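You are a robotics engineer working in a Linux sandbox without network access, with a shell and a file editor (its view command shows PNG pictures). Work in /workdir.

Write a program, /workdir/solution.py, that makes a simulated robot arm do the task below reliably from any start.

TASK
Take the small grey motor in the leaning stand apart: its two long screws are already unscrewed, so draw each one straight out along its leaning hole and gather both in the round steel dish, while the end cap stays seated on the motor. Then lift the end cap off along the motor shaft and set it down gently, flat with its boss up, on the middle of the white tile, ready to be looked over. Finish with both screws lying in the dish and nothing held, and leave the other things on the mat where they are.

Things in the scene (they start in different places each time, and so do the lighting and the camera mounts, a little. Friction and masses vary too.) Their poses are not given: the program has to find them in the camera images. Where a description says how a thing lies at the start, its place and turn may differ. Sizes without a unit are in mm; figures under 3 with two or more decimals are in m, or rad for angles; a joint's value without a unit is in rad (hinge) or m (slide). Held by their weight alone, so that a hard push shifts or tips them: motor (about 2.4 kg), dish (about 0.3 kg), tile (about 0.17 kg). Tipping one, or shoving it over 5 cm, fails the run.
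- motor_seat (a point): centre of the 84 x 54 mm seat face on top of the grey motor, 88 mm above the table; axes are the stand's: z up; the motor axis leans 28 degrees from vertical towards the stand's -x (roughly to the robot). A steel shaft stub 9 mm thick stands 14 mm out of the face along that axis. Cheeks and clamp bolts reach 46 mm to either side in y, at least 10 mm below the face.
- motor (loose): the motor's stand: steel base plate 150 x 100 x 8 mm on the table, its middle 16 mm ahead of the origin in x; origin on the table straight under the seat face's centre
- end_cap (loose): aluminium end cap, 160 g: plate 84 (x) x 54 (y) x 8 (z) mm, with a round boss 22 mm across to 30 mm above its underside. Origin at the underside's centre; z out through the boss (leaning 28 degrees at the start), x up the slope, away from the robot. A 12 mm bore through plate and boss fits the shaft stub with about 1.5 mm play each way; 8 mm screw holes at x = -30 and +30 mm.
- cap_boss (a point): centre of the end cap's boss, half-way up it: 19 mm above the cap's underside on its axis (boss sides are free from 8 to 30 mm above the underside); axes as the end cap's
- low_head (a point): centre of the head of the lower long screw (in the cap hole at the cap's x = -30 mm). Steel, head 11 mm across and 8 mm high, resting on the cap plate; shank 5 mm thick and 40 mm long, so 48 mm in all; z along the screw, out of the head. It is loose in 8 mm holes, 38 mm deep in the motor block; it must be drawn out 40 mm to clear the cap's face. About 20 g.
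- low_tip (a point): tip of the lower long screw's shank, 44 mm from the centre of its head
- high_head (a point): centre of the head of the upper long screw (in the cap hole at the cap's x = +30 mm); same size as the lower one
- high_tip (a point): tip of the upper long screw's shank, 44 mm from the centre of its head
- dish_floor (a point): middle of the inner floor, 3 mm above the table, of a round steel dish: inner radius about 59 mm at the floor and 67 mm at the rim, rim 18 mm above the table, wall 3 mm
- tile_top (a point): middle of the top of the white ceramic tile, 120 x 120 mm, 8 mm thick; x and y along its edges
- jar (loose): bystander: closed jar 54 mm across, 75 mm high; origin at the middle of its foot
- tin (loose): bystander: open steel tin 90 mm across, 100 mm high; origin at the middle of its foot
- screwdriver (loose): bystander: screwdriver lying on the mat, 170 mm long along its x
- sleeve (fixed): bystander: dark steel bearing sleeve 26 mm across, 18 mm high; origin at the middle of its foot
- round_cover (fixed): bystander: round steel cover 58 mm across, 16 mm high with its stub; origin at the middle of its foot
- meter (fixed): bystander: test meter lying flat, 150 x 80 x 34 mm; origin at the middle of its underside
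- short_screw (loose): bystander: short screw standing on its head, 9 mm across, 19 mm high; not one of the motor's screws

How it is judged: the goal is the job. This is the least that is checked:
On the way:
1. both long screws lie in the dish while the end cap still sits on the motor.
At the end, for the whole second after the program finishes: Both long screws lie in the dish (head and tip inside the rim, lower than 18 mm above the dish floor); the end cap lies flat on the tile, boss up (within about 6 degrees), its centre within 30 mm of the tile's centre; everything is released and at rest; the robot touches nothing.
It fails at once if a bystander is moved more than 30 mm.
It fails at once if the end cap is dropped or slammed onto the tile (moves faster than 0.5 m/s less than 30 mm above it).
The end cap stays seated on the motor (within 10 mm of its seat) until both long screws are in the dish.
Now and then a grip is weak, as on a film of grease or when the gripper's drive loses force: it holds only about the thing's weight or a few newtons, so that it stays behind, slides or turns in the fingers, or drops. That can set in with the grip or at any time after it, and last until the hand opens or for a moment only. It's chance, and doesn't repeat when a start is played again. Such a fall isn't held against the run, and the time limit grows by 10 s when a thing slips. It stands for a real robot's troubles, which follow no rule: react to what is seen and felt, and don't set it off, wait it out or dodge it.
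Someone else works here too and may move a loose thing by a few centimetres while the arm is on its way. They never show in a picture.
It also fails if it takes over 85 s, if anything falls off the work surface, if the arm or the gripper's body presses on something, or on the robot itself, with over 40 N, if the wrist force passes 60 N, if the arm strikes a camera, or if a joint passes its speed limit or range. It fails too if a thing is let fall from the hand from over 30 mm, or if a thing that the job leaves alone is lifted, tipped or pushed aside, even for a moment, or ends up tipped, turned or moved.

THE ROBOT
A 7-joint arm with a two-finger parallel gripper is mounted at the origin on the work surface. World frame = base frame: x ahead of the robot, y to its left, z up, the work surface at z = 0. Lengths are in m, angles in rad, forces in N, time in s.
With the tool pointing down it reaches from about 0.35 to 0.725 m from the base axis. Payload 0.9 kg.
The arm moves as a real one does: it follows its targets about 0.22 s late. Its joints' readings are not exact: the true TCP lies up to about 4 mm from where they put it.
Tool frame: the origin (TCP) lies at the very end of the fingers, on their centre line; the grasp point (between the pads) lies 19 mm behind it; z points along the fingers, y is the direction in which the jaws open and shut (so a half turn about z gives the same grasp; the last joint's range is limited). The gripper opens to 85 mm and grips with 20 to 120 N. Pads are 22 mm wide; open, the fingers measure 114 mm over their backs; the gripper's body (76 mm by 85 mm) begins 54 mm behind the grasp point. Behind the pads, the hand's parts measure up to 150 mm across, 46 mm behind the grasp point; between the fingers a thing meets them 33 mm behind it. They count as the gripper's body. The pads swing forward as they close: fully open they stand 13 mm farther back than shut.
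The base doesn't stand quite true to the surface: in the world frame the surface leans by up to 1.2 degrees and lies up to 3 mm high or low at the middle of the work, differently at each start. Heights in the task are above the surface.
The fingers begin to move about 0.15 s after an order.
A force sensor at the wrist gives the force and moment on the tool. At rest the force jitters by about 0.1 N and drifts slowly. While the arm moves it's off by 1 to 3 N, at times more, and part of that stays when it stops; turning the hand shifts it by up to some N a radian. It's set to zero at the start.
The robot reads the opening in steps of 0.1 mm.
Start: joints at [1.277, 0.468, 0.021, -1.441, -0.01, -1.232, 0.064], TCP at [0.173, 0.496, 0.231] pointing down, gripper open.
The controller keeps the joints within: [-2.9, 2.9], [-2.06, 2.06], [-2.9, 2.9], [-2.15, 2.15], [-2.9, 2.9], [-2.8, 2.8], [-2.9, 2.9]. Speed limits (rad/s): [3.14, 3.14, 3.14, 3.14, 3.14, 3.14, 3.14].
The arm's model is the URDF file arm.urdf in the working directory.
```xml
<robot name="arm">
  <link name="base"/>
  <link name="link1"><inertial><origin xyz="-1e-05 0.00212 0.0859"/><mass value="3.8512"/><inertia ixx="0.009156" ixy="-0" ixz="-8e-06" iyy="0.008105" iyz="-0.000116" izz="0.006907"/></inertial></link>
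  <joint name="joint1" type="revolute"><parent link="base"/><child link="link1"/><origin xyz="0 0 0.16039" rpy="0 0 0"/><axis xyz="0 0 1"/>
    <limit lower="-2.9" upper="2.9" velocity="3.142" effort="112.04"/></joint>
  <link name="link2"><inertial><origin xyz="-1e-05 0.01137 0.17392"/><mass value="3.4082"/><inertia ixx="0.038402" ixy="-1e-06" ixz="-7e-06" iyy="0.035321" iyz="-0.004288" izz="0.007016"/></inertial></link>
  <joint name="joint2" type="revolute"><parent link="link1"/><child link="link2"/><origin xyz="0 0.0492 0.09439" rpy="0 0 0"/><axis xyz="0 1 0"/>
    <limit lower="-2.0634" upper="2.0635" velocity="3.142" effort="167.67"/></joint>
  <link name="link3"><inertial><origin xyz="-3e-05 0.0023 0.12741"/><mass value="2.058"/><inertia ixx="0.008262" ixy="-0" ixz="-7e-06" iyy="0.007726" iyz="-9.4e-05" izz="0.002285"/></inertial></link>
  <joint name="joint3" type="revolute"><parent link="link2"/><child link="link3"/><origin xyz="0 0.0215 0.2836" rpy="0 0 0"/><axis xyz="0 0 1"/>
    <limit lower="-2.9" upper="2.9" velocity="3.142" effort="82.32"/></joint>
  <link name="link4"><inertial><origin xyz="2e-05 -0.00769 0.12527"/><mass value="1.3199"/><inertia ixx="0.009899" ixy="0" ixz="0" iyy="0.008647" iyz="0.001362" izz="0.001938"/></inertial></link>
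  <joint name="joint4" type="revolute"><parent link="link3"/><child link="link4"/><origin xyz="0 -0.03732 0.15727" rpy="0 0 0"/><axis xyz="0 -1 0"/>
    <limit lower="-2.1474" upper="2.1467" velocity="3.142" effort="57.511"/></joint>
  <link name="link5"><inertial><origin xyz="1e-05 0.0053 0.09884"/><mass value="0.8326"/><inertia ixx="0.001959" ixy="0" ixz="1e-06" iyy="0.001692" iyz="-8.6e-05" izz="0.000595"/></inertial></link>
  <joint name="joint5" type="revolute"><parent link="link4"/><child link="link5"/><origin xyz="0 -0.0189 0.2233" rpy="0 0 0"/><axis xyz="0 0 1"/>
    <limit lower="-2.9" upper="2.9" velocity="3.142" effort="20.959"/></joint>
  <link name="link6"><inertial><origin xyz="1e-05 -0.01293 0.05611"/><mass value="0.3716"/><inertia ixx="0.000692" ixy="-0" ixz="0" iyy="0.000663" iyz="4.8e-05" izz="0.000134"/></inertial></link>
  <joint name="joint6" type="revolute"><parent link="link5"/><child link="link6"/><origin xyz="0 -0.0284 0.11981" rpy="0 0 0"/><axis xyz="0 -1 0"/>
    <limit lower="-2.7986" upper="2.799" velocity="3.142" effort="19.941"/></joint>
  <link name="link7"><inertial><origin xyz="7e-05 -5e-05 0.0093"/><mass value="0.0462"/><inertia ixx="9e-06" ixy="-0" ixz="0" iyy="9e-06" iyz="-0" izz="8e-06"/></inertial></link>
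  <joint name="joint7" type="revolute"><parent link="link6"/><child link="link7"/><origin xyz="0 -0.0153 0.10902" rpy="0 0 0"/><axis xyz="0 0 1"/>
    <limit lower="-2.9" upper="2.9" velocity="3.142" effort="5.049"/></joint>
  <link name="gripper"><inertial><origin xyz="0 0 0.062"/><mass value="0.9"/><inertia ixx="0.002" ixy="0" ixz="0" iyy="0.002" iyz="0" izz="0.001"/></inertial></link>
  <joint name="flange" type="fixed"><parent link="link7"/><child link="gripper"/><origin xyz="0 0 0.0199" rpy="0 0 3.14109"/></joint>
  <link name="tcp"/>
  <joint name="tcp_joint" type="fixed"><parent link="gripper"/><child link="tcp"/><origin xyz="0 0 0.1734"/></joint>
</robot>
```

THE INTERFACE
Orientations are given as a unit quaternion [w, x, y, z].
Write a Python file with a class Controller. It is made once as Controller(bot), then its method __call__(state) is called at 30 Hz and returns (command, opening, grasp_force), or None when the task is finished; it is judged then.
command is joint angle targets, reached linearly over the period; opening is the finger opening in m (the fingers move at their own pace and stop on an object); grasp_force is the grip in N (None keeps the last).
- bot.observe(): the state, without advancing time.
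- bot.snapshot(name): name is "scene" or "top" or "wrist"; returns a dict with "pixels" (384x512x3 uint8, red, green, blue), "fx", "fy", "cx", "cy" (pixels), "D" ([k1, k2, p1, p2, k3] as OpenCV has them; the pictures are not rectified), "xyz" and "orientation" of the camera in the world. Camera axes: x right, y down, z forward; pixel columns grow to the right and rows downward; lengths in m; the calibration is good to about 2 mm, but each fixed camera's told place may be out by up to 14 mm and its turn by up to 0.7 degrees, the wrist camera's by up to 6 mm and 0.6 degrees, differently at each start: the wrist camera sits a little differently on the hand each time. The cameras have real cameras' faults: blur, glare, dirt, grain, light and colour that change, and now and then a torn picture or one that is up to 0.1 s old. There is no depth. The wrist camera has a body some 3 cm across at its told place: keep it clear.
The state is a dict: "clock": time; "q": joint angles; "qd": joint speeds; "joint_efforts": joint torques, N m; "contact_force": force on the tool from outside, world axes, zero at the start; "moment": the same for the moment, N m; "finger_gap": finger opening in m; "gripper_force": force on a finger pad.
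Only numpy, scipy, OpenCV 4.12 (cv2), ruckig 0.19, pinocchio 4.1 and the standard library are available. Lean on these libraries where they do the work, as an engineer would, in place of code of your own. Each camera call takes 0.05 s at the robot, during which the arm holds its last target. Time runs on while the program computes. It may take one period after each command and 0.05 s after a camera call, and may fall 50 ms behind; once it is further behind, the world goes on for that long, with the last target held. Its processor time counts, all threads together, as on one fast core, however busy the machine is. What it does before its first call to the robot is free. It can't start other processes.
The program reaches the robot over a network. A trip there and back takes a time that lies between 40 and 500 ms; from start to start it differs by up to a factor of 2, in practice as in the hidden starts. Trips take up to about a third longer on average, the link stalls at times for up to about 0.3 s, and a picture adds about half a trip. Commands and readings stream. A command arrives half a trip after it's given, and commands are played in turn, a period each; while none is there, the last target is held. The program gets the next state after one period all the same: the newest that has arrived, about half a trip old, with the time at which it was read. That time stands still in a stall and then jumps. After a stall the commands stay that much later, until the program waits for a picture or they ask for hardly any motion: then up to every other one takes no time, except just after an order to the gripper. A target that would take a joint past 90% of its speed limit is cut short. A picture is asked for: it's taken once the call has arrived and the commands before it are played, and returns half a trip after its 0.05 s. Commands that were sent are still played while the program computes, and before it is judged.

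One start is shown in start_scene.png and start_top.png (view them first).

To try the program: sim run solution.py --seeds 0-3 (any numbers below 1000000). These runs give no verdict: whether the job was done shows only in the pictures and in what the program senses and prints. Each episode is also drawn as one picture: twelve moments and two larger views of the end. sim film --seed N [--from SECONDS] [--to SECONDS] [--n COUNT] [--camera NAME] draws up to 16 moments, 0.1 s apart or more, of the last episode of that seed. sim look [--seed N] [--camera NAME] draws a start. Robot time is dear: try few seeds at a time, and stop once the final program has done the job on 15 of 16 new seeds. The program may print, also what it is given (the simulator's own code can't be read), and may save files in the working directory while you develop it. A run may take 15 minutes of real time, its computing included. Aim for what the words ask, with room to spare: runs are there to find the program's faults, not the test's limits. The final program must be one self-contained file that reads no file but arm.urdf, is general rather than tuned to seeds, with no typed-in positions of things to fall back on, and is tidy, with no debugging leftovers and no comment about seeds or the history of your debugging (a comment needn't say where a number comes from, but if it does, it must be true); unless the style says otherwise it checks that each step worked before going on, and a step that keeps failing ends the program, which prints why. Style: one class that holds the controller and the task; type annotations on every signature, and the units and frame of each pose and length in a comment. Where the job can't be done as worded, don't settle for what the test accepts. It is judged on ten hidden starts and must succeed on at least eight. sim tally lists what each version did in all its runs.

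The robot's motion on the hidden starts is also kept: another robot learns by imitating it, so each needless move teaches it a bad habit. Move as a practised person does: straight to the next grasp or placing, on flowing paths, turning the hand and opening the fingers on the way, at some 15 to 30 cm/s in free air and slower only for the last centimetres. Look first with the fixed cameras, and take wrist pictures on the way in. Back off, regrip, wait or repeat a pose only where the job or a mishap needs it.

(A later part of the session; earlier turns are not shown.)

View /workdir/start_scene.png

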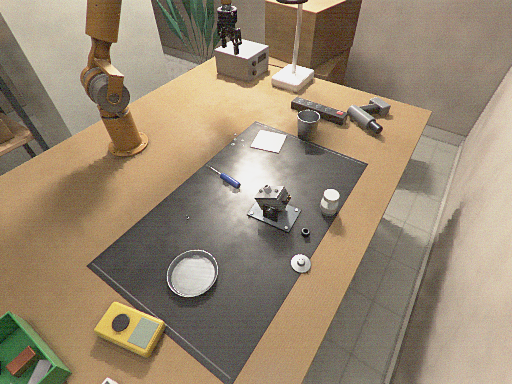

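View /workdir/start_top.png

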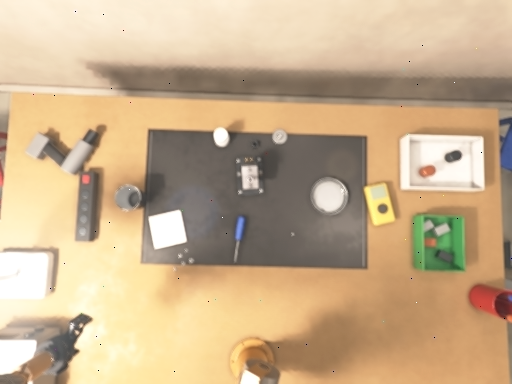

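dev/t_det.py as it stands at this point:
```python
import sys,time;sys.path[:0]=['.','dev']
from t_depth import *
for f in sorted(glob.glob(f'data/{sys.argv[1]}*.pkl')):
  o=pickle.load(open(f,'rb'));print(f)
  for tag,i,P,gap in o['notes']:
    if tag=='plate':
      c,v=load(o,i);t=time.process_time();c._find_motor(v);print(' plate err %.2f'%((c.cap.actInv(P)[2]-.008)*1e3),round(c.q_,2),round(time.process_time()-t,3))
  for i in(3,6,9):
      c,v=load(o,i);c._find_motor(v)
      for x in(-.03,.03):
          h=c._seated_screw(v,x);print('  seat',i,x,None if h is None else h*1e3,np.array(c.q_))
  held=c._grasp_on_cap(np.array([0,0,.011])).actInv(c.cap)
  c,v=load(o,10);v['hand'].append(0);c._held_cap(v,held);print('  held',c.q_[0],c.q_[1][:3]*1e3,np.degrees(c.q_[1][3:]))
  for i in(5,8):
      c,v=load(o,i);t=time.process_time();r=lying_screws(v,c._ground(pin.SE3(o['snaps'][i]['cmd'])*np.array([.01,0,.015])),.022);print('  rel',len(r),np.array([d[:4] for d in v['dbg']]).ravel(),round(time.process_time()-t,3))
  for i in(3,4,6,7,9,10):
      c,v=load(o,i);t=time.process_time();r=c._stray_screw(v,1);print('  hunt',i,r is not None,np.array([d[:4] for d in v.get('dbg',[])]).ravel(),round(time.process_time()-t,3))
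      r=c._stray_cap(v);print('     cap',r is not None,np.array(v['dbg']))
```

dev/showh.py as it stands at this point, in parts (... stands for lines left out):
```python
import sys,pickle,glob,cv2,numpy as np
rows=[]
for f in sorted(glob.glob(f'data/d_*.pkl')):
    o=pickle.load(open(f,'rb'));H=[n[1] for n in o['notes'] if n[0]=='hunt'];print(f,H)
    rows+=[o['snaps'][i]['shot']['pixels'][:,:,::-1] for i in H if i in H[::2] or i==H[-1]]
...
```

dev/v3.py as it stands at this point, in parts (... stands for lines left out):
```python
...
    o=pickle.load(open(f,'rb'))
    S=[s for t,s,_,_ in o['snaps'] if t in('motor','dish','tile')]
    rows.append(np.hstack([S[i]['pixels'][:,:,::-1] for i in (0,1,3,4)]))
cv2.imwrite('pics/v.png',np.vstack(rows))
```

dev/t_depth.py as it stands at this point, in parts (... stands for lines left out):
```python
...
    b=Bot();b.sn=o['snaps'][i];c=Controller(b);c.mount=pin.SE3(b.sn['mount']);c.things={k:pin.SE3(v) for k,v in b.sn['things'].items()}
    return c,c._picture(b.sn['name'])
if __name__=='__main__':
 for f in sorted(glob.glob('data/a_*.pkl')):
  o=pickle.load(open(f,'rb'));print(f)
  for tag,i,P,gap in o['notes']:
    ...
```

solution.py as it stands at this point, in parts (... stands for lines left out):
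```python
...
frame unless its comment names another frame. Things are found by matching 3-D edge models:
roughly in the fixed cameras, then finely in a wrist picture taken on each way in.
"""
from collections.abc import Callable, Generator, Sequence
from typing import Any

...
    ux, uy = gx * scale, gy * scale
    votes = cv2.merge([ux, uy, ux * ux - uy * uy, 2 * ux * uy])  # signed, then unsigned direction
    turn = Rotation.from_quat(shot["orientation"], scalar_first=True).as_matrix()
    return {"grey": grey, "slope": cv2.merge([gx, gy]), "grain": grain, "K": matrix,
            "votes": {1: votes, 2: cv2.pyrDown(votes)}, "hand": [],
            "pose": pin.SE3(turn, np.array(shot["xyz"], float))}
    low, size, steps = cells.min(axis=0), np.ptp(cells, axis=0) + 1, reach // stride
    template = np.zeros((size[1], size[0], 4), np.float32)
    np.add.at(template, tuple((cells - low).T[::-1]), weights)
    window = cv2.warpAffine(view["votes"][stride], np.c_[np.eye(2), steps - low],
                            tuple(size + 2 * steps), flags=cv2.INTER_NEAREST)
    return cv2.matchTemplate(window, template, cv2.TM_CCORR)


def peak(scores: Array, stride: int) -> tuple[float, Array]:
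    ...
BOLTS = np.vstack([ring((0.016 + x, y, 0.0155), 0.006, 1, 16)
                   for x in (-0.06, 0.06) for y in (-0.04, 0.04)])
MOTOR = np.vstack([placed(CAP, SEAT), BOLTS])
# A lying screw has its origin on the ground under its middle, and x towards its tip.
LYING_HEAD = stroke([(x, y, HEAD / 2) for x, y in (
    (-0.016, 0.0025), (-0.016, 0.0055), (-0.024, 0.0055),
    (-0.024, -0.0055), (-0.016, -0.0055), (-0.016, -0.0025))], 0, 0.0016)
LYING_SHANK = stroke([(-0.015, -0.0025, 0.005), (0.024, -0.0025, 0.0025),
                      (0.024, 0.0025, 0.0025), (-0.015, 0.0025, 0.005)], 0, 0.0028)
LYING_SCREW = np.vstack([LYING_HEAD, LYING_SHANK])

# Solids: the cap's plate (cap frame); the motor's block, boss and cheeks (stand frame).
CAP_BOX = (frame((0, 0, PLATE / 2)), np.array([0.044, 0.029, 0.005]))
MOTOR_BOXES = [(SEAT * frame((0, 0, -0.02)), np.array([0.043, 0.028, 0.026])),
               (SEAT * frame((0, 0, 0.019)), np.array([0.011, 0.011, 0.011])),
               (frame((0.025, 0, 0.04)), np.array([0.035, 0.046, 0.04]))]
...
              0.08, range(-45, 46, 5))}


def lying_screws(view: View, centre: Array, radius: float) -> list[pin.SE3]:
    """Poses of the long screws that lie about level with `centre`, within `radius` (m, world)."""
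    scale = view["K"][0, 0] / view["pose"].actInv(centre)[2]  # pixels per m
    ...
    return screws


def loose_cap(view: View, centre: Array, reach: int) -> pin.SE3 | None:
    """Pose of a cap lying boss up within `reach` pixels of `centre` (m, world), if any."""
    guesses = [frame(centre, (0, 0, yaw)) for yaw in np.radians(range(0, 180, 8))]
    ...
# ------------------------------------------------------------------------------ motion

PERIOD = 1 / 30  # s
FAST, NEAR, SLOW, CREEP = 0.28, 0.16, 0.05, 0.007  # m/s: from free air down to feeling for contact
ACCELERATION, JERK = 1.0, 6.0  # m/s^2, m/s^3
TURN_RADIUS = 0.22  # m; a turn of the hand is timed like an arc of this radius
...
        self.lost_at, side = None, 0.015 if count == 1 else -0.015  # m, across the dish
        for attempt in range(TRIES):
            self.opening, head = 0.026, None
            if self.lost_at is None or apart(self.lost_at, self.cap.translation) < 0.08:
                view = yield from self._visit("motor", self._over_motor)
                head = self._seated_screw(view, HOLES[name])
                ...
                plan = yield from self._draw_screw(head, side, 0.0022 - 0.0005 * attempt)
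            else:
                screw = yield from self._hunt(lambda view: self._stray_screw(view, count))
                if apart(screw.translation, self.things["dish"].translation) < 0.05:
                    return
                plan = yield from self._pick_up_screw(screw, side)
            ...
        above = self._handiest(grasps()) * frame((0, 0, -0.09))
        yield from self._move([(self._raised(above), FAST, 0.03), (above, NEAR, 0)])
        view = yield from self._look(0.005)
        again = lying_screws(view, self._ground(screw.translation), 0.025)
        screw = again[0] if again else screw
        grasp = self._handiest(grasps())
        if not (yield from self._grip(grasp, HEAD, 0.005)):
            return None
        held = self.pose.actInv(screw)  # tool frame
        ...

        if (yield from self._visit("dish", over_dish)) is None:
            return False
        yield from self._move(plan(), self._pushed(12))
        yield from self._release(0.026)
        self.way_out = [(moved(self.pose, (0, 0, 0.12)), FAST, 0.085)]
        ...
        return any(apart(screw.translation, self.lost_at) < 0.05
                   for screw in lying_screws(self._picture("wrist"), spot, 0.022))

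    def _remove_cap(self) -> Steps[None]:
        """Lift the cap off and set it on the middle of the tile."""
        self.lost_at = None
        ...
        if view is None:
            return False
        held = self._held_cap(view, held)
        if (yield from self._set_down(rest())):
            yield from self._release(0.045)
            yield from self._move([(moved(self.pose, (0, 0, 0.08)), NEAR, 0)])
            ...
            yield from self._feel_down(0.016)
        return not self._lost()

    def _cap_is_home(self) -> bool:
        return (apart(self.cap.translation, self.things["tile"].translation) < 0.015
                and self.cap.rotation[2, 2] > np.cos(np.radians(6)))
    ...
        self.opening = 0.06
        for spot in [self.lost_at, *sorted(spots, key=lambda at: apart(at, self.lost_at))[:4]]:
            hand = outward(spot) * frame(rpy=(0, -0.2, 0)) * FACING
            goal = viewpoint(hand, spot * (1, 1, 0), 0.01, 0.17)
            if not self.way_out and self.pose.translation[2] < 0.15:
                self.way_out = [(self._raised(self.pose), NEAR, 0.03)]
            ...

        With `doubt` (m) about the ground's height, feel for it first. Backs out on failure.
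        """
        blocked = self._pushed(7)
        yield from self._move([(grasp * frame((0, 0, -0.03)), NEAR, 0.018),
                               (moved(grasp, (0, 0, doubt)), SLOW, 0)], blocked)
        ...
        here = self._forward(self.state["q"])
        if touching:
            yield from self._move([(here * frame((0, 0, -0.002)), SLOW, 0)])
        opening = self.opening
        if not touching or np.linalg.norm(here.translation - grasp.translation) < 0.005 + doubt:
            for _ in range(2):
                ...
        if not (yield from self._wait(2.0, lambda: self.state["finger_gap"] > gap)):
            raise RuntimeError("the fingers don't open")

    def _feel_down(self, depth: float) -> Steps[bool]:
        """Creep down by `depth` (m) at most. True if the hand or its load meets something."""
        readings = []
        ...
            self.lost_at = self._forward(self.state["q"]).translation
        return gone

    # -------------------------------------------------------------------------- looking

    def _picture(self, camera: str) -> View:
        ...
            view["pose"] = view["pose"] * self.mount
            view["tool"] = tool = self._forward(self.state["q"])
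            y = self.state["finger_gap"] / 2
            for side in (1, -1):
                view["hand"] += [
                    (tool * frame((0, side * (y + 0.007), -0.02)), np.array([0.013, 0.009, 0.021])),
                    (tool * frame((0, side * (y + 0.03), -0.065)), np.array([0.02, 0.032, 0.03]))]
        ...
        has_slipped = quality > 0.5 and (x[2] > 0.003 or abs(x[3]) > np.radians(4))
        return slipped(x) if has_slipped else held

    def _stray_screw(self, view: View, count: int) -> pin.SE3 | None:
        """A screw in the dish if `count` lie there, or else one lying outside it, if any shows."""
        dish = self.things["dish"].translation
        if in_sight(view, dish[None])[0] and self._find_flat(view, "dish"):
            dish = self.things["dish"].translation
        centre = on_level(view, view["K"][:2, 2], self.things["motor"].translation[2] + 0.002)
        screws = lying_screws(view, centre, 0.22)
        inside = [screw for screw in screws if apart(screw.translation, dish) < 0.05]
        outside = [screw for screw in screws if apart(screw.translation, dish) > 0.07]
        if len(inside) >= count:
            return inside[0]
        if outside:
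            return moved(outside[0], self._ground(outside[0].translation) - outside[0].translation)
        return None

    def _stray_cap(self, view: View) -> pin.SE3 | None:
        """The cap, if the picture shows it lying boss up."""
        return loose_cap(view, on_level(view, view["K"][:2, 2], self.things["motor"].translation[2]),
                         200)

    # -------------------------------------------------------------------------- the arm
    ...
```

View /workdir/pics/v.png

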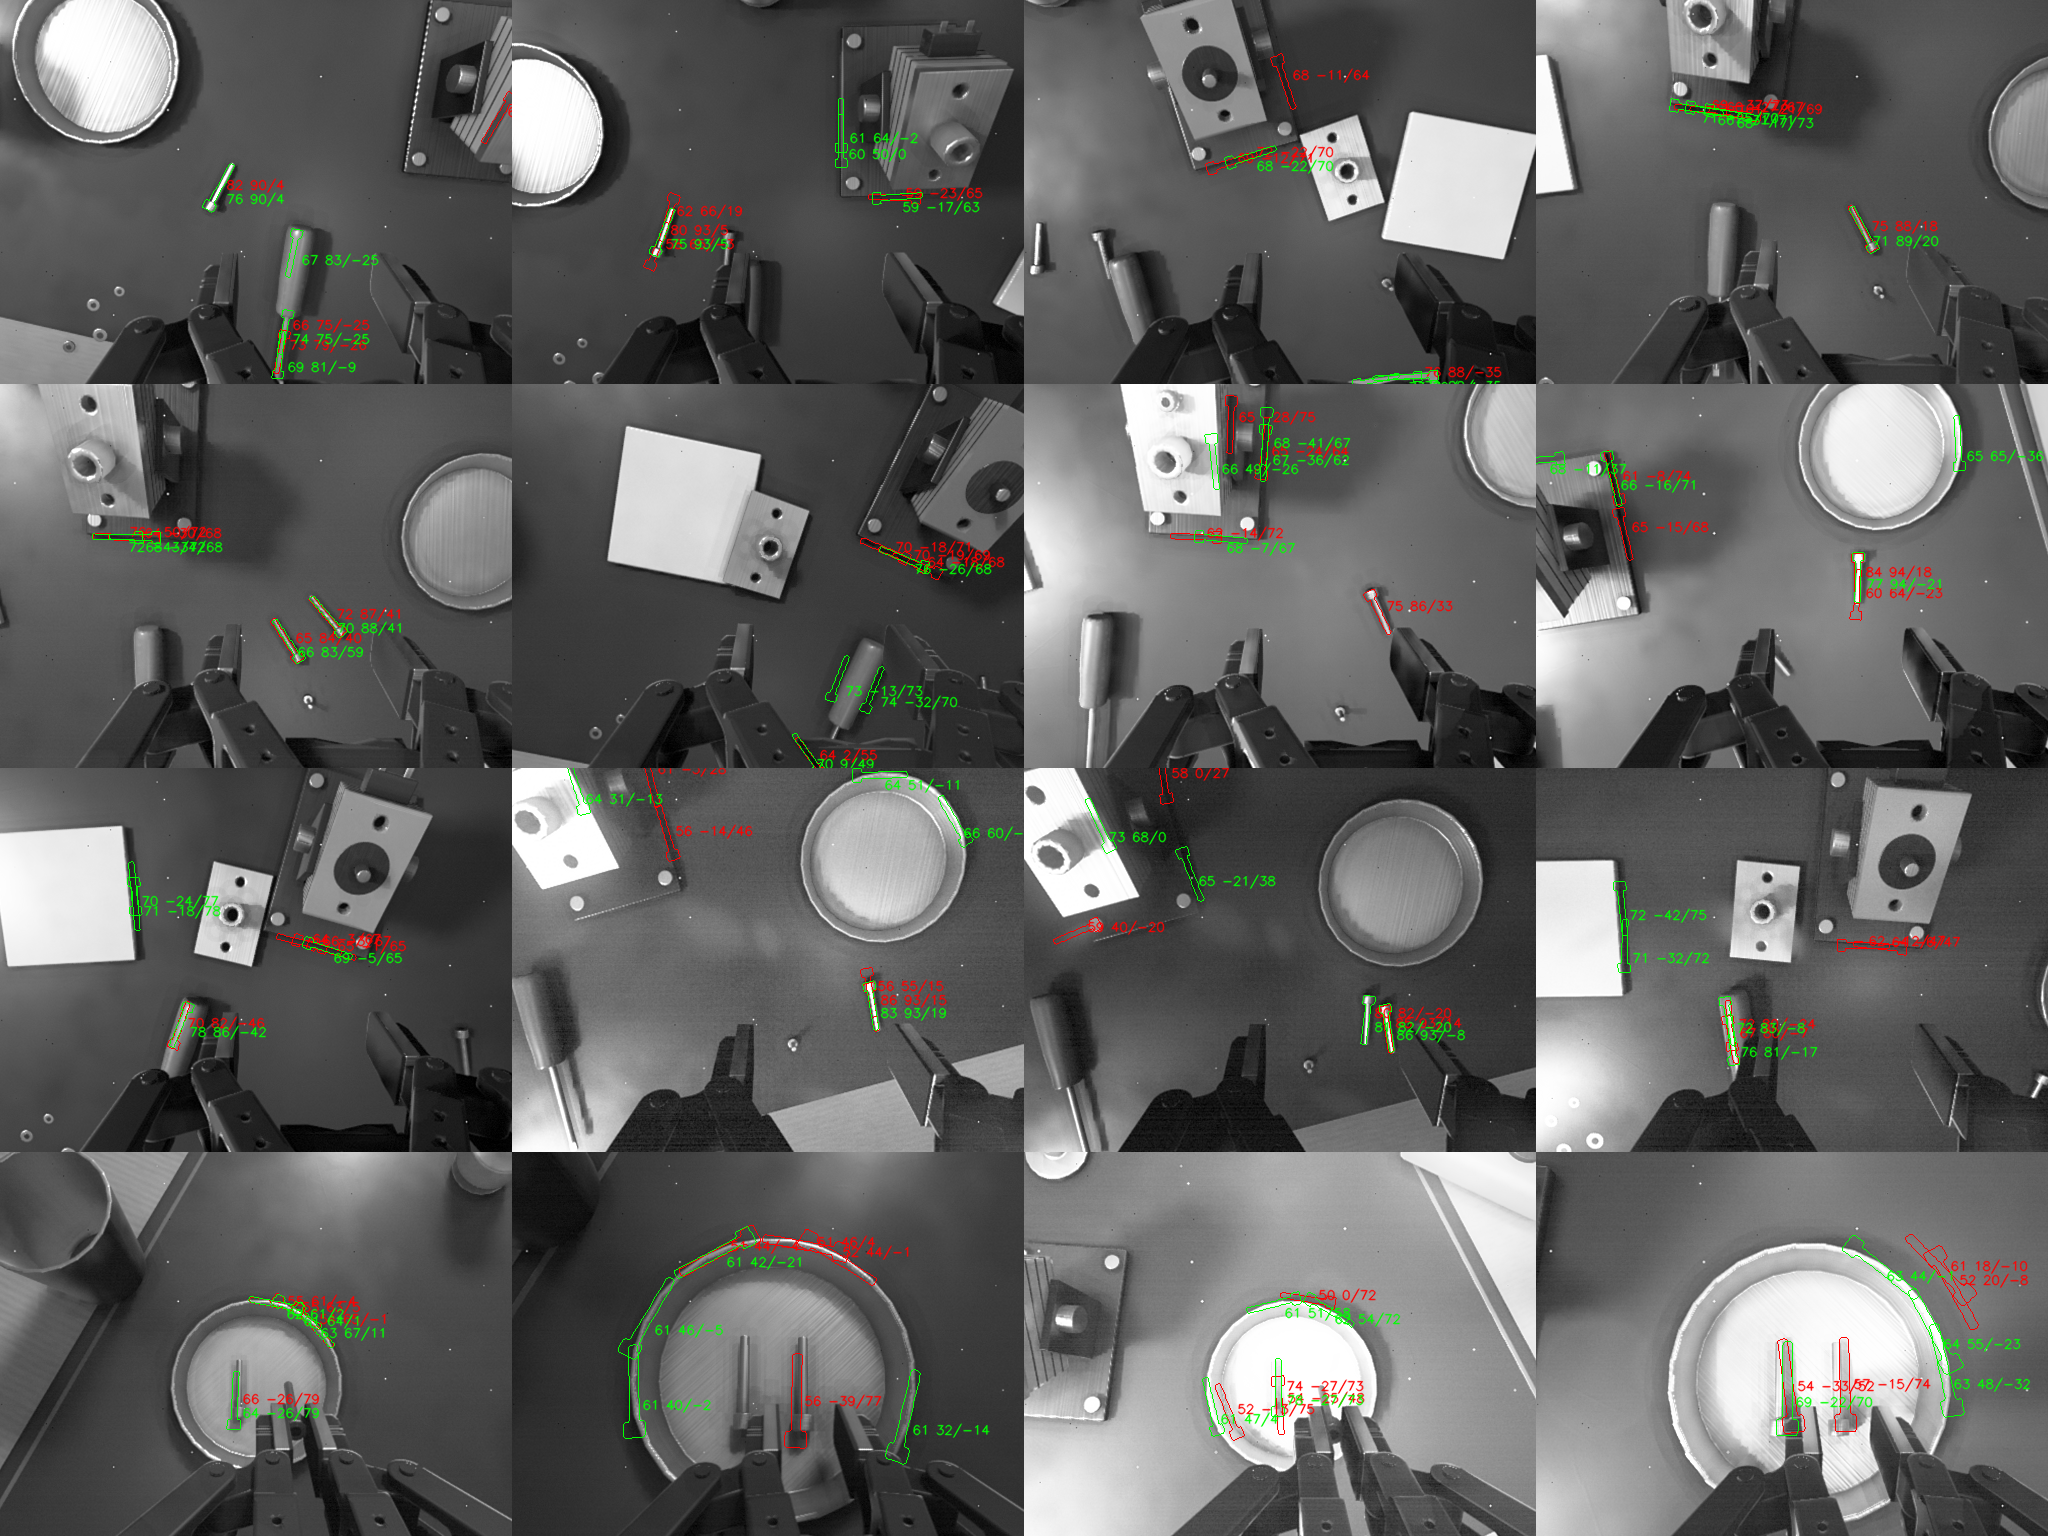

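```bash
cd /workdir; python - <<'E'
s=open('solution.py').read()
def rep(a,b,new):
    global s
    i=s.index(a);j=s.index(b,i);s=s[:i]+new+s[j:]
def sub(a,b):
    global s
    assert a in s,a
    s=s.replace(a,b)
rep('# A lying screw has','# Solids','''# A lying screw has its origin on the ground under its middle, and x towards its tip.
SCREW_PARTS = [np.vstack([stroke(line, 1, 0.002) for line in part]) for part in (
    [[(-0.015, -0.0025, 0.005), (0.024, -0.0025, 0.0025)],  # the shank's sides
     [(0.024, 0.0025, 0.0025), (-0.015, 0.0025, 0.005)]],
    [[(-0.024, -0.0055, 0.0055), (-0.016, -0.0055, 0.0055)],  # the head's sides
     [(-0.016, 0.0055, 0.0055), (-0.024, 0.0055, 0.0055)]],
    [[(-0.024, 0.005, 0.0055), (-0.024, -0.005, 0.0055)]],  # the head's end
    [[(0.024, -0.002, 0.0025), (0.024, 0.002, 0.0025)]])]  # the tip
SCREW = np.vstack(SCREW_PARTS)

''')
rep('def lying_screws','def loose_cap','''def screw_shapes(view: View, centre: Array, radius: float, yaws: Array, bright: bool,
                 count: int) -> list[tuple[float, pin.SE3]]:
    """The `count` best places for a bright or dark screw lying level with `centre` (m, world).

    Scores and poses, best first, within `radius` (m) and at one of the `yaws` (rad).
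    """
    scale = view["K"][0, 0] / view["pose"].actInv(centre)[2]  # pixels per m
    edges, reach = SCREW * [1, 1, 1, 1, 1, 1, 1 if bright else -1], int(radius * scale)
    maps = np.array([match(view, placed(edges, frame(centre, (0, 0, yaw))), reach, 1) for yaw in yaws])
    scores, corner, found = maps.max(axis=0), project(view, centre) - reach, []
    scores[np.hypot(*(np.indices(scores.shape) - reach)) > reach] = -1
    for _ in range(count):
        _, score, _, (column, row) = cv2.minMaxLoc(scores)
        pose = frame(on_level(view, corner + (column, row), centre[2]),
                     (0, 0, yaws[maps[:, row, column].argmax()]))
        ends = project(view, np.array([pose * np.array([x, 0, 0]) for x in (-0.03, 0.03)])) - corner
        cv2.line(scores, *np.rint(ends).astype(int).tolist(), -1.0, int(0.012 * scale))
        if in_sight(view, placed(SCREW, pose)[:, :3]).mean() > 0.7:
            found.append((score, pose))
    return found


def screws_in_dish(view: View, floor: Array, radius: float, yaws: Array) -> int:
    """How many screws show within `radius` (m) of a point on the dish's floor (m, world)."""
    view["dbg"] = [[round(score, 2) for score, _ in screw_shapes(view, floor, radius, yaws, bright, 3)] for bright in (False, True)]
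    return max(sum(score > 0.5 for score, _ in screw_shapes(view, floor, radius, yaws, bright, 3))
               for bright in (False, True))


def stray_screw(view: View, centre: Array, radius: float, solids: Sequence[Box]) -> pin.SE3 | None:
    """Pose of a screw lying on the dark mat within `radius` of `centre` (m, world), if any.

    Each of its parts must show, and nothing blue: the screwdriver looks much the same.
    """
    view["dbg"] = []
    for _, rough in screw_shapes(view, centre, radius, np.radians(range(0, 360, 9)), True, 10):
        x, quality = fit(view, lambda x: placed(SCREW, moved(rough, (*x[:2], 0), (0, 0, x[2]))),
                         [0.002, 0.002, 0.06])
        screw = moved(rough, (*x[:2], 0), (0, 0, x[2]))
        outline = placed(SCREW, screw)[:, :3]
        red, _, blue = cv2.remap(view["colour"], project(view, outline)[None].astype(np.float32),
                                 None, cv2.INTER_NEAREST)[0].T.astype(float)
        parts = [agreement(view, placed(part, screw)) for part in SCREW_PARTS]
        view["dbg"].append((_, quality, *parts, np.mean(blue > 1.5 * red + 15), in_sight(view, outline, solids).mean(), screw))
        if (quality > 0.6 and min(parts) > 0.5 and np.mean(blue > 1.5 * red + 15) < 0.3
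                and in_sight(view, outline, solids).mean() > 0.8):
            return screw
    return None


''')
sub("red, _, blue = cv2","red, green, blue = cv2")
sub('''    return {"grey": grey, "slope"''','''    return {"colour": cv2.remap(shot["pixels"], *maps, cv2.INTER_NEAREST),
            "grey": grey, "slope"''')
sub('''    window = cv2.warpAffine(view["votes"][stride], np.c_[np.eye(2), steps - low],
                            tuple(size + 2 * steps), flags=cv2.INTER_NEAREST)
    return cv2.matchTemplate(window, template, cv2.TM_CCORR)''','''    window = cv2.warpAffine(view["votes"][stride], np.c_[np.eye(2), steps - low],
                            tuple(size + 2 * steps), flags=cv2.INTER_NEAREST)
    used = 2 if side.all() else 4
    return cv2.matchTemplate(window[..., :used], template[..., :used], cv2.TM_CCORR)''')
sub('''            for side in (1, -1):
                view["hand"] += [''','''            view["hand"] = [(tool * frame((0, 0, -0.09)), np.array([0.024, 0.075, 0.03]))]
            for side in (1, -1):
                view["hand"] += [''')
rep('    def _stray_screw','    def _stray_cap','''    def _stray_screw(self, view: View, count: int) -> pin.SE3 | None:
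        """A screw lying outside the dish, or else the dish if `count` screws lie in it."""
        dish_shows = in_sight(view, placed(DISH, self.things["dish"])[:, :3]).mean() > 0.8
        dish_shows = dish_shows and self._find_flat(view, "dish")
        centre = on_level(view, view["K"][:2, 2], self.things["motor"].translation[2])
        screw = stray_screw(view, centre, 0.2, self._solids())
        if screw is not None:
            return frame(self._ground(screw.translation), (0, 0, heading(screw)))
        floor = self.things["dish"] * np.array([0, 0, DISH_FLOOR])
        if dish_shows and screws_in_dish(view, floor, 0.05, np.radians(range(0, 360, 9))) >= count:
            return self.things["dish"]
        return None

    def _solids(self) -> list[Box]:
        """Boxes (world) around the motor and the dish."""
        return [*((self.things["motor"] * pose, half) for pose, half in MOTOR_BOXES),
                (self.things["dish"] * frame((0, 0, 0.01)), np.array([0.055, 0.055, 0.01]))]

''')
sub('''        again = lying_screws(view, self._ground(screw.translation), 0.025)
        screw = again[0] if again else screw
        grasp = self._handiest(grasps())
        if not (yield from self._grip(grasp, HEAD, 0.005)):''','''        again = stray_screw(view, screw.translation, 0.025, [])
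        screw = screw if again is None else again
        if not (yield from self._grip(self._handiest(grasps()), HEAD, 0.006)):''')
rep('        yield from self._move(plan(), self._pushed(12))','    def _remove_cap','''        yield from self._approach(plan())
        yield from self._release(0.026)
        self.way_out = [(moved(self.pose, (0, 0, 0.12)), FAST, 0.085)]
        self.lost_at = self.things["dish"].translation
        floor = self._ground(self.pose * np.array([0.012, 0, 0.012]))
        yaws = heading(self.pose) + np.radians(range(-27, 28, 9))
        view = self._picture("wrist")
        r = screws_in_dish(view, floor, 0.02, yaws) > 0
        print("release check", r, view["dbg"])
        return r

''')
rep('        if (yield from self._set_down(rest())):','    def _cap_is_home','''        yield from self._approach([(moved(rest(), (0, 0, 0.022)), NEAR, 0.012),
                                   (moved(rest(), (0, 0, 0.006)), SLOW, 0.002),
                                   (moved(rest(), (0, 0, -0.008)), CREEP, 0)])
        print("tile touch", 1e3 * (self._forward(self.state["q"]).translation - rest().translation)[2], self.q_)
        yield from self._release(0.045)
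        yield from self._move([(moved(self.pose, (0, 0, 0.08)), NEAR, 0)])
        self.lost_at = self.things["tile"] * np.array([0, 0, TILE_TOP])
        view = yield from self._look(0.008)
        cap = loose_cap(view, self.lost_at, 50)
        self.cap = self.cap if cap is None else cap
        print("final", view["dbg"], self.things["tile"].actInv(self.cap).translation * 1e3, np.degrees(np.arccos(self.cap.rotation[2, 2])))
        return cap is not None and self._cap_is_home()

''')
rep('        blocked = self._pushed(7)','        opening = self.opening','''        legs = [(grasp * frame((0, 0, -0.03)), NEAR, 0.018), (moved(grasp, (0, 0, doubt)), SLOW, 0)]
        if doubt:
            legs.append((moved(grasp, (0, 0, -1.5 * doubt)), CREEP, 0))
        touching = yield from self._approach(legs)
        here = self._forward(self.state["q"])
        if touching:
            yield from self._move([(here * frame((0, 0, -0.002)), SLOW, 0)])
''')
rep('    def _feel_down','    # -------------------------------------------------------------------------- looking','''    def _approach(self, legs: Sequence[Leg]) -> Steps[bool]:
        """Move in, but stop on meeting something or losing the load. True if it stopped so."""
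        forces: deque[Array] = deque(maxlen=15)

        def met() -> bool:
            forces.append(self.state["contact_force"])
            limit = 10 if abs(self.state["qd"]).max() > 0.04 else 4  # N; noisier at speed
            return np.linalg.norm(forces[-1] - np.median(forces, axis=0)) > limit or self._lost()

        return not (yield from self._move(legs, met, brake=0.5))

    def _lost(self) -> bool:
        """Whether the fingers have closed past the held thing; notes where it will have fallen."""
        gone = self.state["finger_gap"] < self.held_gap - 0.004
        if self.held_gap and not gone:
            self.lost_at = (self._forward(self.state["q"]).translation + self.pose.translation) / 2
        return gone

''')
sub("from collections.abc","from collections import deque\nfrom collections.abc")
sub("0.05, 0.007  #","0.05, 0.006  #")
sub("if self.lost_at is None or apart(self.lost_at, self.cap.translation) < 0.08:","if self.lost_at is None or np.linalg.norm(self.lost_at - self.cap.translation) < 0.1:")
sub("if apart(screw.translation, self.things[\"dish\"].translation) < 0.05:","if screw is self.things[\"dish\"]:")
sub("viewpoint(hand, spot * (1, 1, 0), 0.01, 0.17)","viewpoint(hand, spot * (1, 1, 0), 0.02, 0.17)")
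open('solution.py','w').write(s)
E
cat > dev/t_det.py <<'E'
import sys,time;sys.path[:0]=['.','dev']
from t_depth import *
ims=[]
for f in sorted(glob.glob('data/d_*.pkl')):
    o=pickle.load(open(f,'rb'));H=[n[1] for n in o['notes'] if n[0]=='hunt']
    for i in H:
        c,v=load(o,i);t=time.process_time()
        cen=on_level(v,v['K'][:2,2],c.things['motor'].translation[2]);r=stray_screw(v,cen,.2,c._solids());t=time.process_time()-t
        d=v['dbg'];print(f[7:13],i,r is not None,'%.2f'%t,[np.round(x[:8],2).tolist() for x in d if min(x[2:6])>.3])
        im=cv2.cvtColor(v['grey'].clip(0,255).astype(np.uint8),cv2.COLOR_GRAY2BGR)
        def dr(E,col):
            for u in project(v,E[:,:3]):cv2.circle(im,tuple(u.astype(int)),1,col,-1)
        if r is not None:dr(placed(SCREW,r),(0,0,255))
        t=time.process_time();cap=c._stray_cap(v);print('      cap',cap is not None,np.round(v['dbg'],2),'%.2f'%(time.process_time()-t),'' if cap is None else (cap.translation[2]*1e3-c.things['motor'].translation[2]*1e3,np.degrees(pin.rpy.matrixToRpy(cap.rotation))),'seated',c._find_motor(v),round(c.q_,2))
        if cap is not None:dr(placed(LOOSE_CAP,cap),(0,255,0))
        ims.append(im)
cv2.imwrite('pics/v.png',np.vstack([np.hstack(ims[i:i+4]) for i in range(0,len(ims),4)]))
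for f in sorted(glob.glob('data/a_*.pkl')):
    o=pickle.load(open(f,'rb'))
    for i in(4,5,7,8):
        c,v=load(o,i);n=screws_in_dish(v,c.things['dish']*np.array([0,0,.003]),.05,np.radians(range(0,360,9)));print(i,n,v['dbg'])
E
OMP_NUM_THREADS=1 python dev/t_det.py
```

View /workdir/pics/v.png

```text
0.5017 4 False 0.58 [[0.92, 0.51, 0.99, 0.93, 0.92, 0.93, 0.0, 1.0], [0.91, 0.72, 0.96, 0.97, 0.99, 0.39, 0.98, 1.0]]
      cap False [0.35 0.49] 0.16  seated False 0.36
0.5017 5 False 0.56 [[0.89, 0.5, 0.99, 0.86, 0.91, 0.92, 0.0, 0.84], [0.8, 0.49, 0.98, 0.75, 0.41, 0.99, 0.0, 0.0]]
      cap False [0.48 0.35] 0.16  seated True 0.79
0.5017 7 False 0.56 [[0.91, 0.47, 0.97, 0.98, 0.89, 0.9, 0.0, 1.0], [0.8, 0.69, 0.97, 0.86, 0.33, 0.99, 0.0, 0.0]]
      cap False [0.41 0.92] 0.17  seated True 0.8
0.5017 8 False 0.57 [[0.91, 0.48, 0.99, 0.96, 0.92, 0.92, 0.0, 0.84]]
      cap False [0.33 0.61] 0.16  seated True 0.81
0.5017 10 False 0.56 [[0.64, 0.42, 0.58, 0.76, 0.89, 0.73, 0.0, 1.0]]
      cap True [0.89 0.99] 0.17 (np.float64(-0.878550866838665), array([-1.28, -1.76, 12.13])) seated True 0.63
0.5017 11 False 0.57 [[0.95, 0.36, 0.96, 0.49, 0.93, 0.47, 0.78, 1.0], [0.9, 0.58, 0.99, 0.93, 0.88, 0.92, 0.0, 1.0], [0.76, 0.51, 0.98, 0.95, 0.89, 0.93, 0.0, 1.0]]
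      cap True [0.9  0.99] 0.16 (np.float64(-2.179815264833662), array([-0.98, -0.39, 11.96])) seated False 0.98
0.5107 4 False 0.53 [[0.8, 0.4, 0.93, 0.89, 0.86, 0.83, 0.0, 1.0], [0.7, 0.46, 0.73, 0.74, 0.5, 0.4, 0.0, 1.0], [0.65, 0.67, 0.81, 0.53, 0.98, 0.65, 0.0, 0.02]]
      cap False [0.4 0.9] 0.17  seated True 1.0
0.5107 5 False 0.54 []
      cap False [0.37 0.81] 0.16  seated True 0.85
0.5107 7 False 0.54 [[0.82, 0.45, 0.87, 0.63, 0.86, 0.75, 0.0, 1.0]]
      cap False [0.42 0.56] 0.16  seated True 0.88
0.5107 8 False 0.54 []
      cap False [0.44 0.98] 0.17  seated True 0.86
0.5107 10 False 0.53 [[0.65, 0.45, 0.67, 0.63, 0.98, 0.51, 0.0, 1.0]]
      cap True [0.77 0.69] 0.17 (np.float64(11.250171512985412), array([ -1.38,   1.69, 173.84])) seated True 0.66
0.5107 11 False 0.52 [[0.73, 0.74, 0.94, 0.57, 0.98, 0.34, 0.0, 0.0]]
      cap True [0.93 0.72] 0.17 (np.float64(7.020576735110873), array([ -2.92,   0.87, 174.63])) seated False 0.46
0.5135 4 False 0.51 [[0.67, 0.54, 0.73, 0.64, 0.59, 0.87, 0.0, 1.0]]
      cap False [0.39 0.91] 0.16  seated True 0.95
0.5135 5 False 0.53 []
      cap False [0.33 0.77] 0.16  seated True 0.85
0.5135 7 True 0.52 [[0.95, 0.91, 1.0, 0.93, 0.97, 0.87, 0.0, 1.0]]
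      cap False [0.   0.69] 0.17  seated False 0.24
0.5135 8 True 0.52 [[0.84, 0.87, 1.0, 0.95, 0.99, 0.94, 0.0, 0.89]]
      cap False [ 0.3 -0. ] 0.17  seated False 0.0
0.5135 10 False 0.53 []
      cap True [0.94 0.99] 0.17 (np.float64(2.287919225321929), array([  0.94,  -0.81, 170.32])) seated True 0.72
0.5135 11 True 0.51 [[0.97, 0.8, 0.99, 0.94, 0.99, 0.95, 0.0, 1.0]]
      cap True [0.94 0.99] 0.17 (np.float64(1.8424327386843133), array([ -0.  ,  -1.16, 170.39])) seated False 0.98
0.5516 4 True 0.61 [[0.92, 0.63, 0.99, 0.92, 0.97, 0.9, 0.0, 0.98]]
      cap False [0.22 0.93] 0.18  seated True 0.99
0.5516 5 False 0.60 [[0.75, 0.39, 0.88, 0.49, 0.32, 0.45, 0.0, 1.0], [0.67, 0.34, 0.84, 0.4, 0.32, 0.46, 0.0, 0.62]]
      cap False [0.28 0.2 ] 0.17  seated False 0.28
0.5516 7 False 0.61 [[0.93, 0.49, 0.98, 0.82, 0.97, 0.92, 0.0, 1.0], [0.65, 0.39, 0.8, 0.43, 0.34, 0.43, 0.0, 0.53]]
      cap False [0.28 0.98] 0.17  seated True 1.0
0.5516 8 False 0.61 [[0.8, 0.84, 0.98, 0.83, 0.98, 0.89, 0.0, 0.78], [0.7, 0.37, 0.73, 0.52, 0.34, 0.38, 0.0, 0.91]]
      cap False [0.25 0.23] 0.16  seated False 0.27
0.5516 10 False 0.59 [[0.65, 0.53, 0.7, 0.56, 0.99, 0.58, 0.0, 1.0], [0.52, 0.44, 0.52, 0.79, 0.37, 1.0, 0.0, 1.0]]
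      cap True [0.9  0.99] 0.16 (np.float64(2.8828315829414226), array([-0.39,  1.18, -2.18])) seated False 0.6
0.5516 11 False 0.58 []
      cap True [0.9  0.99] 0.17 (np.float64(3.669048351768283), array([ 0.25,  1.12, -2.16])) seated False 0.77
4 2 [[0.76, 0.72], [0.61]]
5 2 [[0.8, 0.62], [0.54]]
7 2 [[0.89, 0.83], [0.53]]
8 1 [[0.83], [0.53]]
4 0 [[0.44], []]
5 1 [[0.63], []]
7 1 [[0.81, 0.41], []]
8 2 [[0.63, 0.61], []]
```

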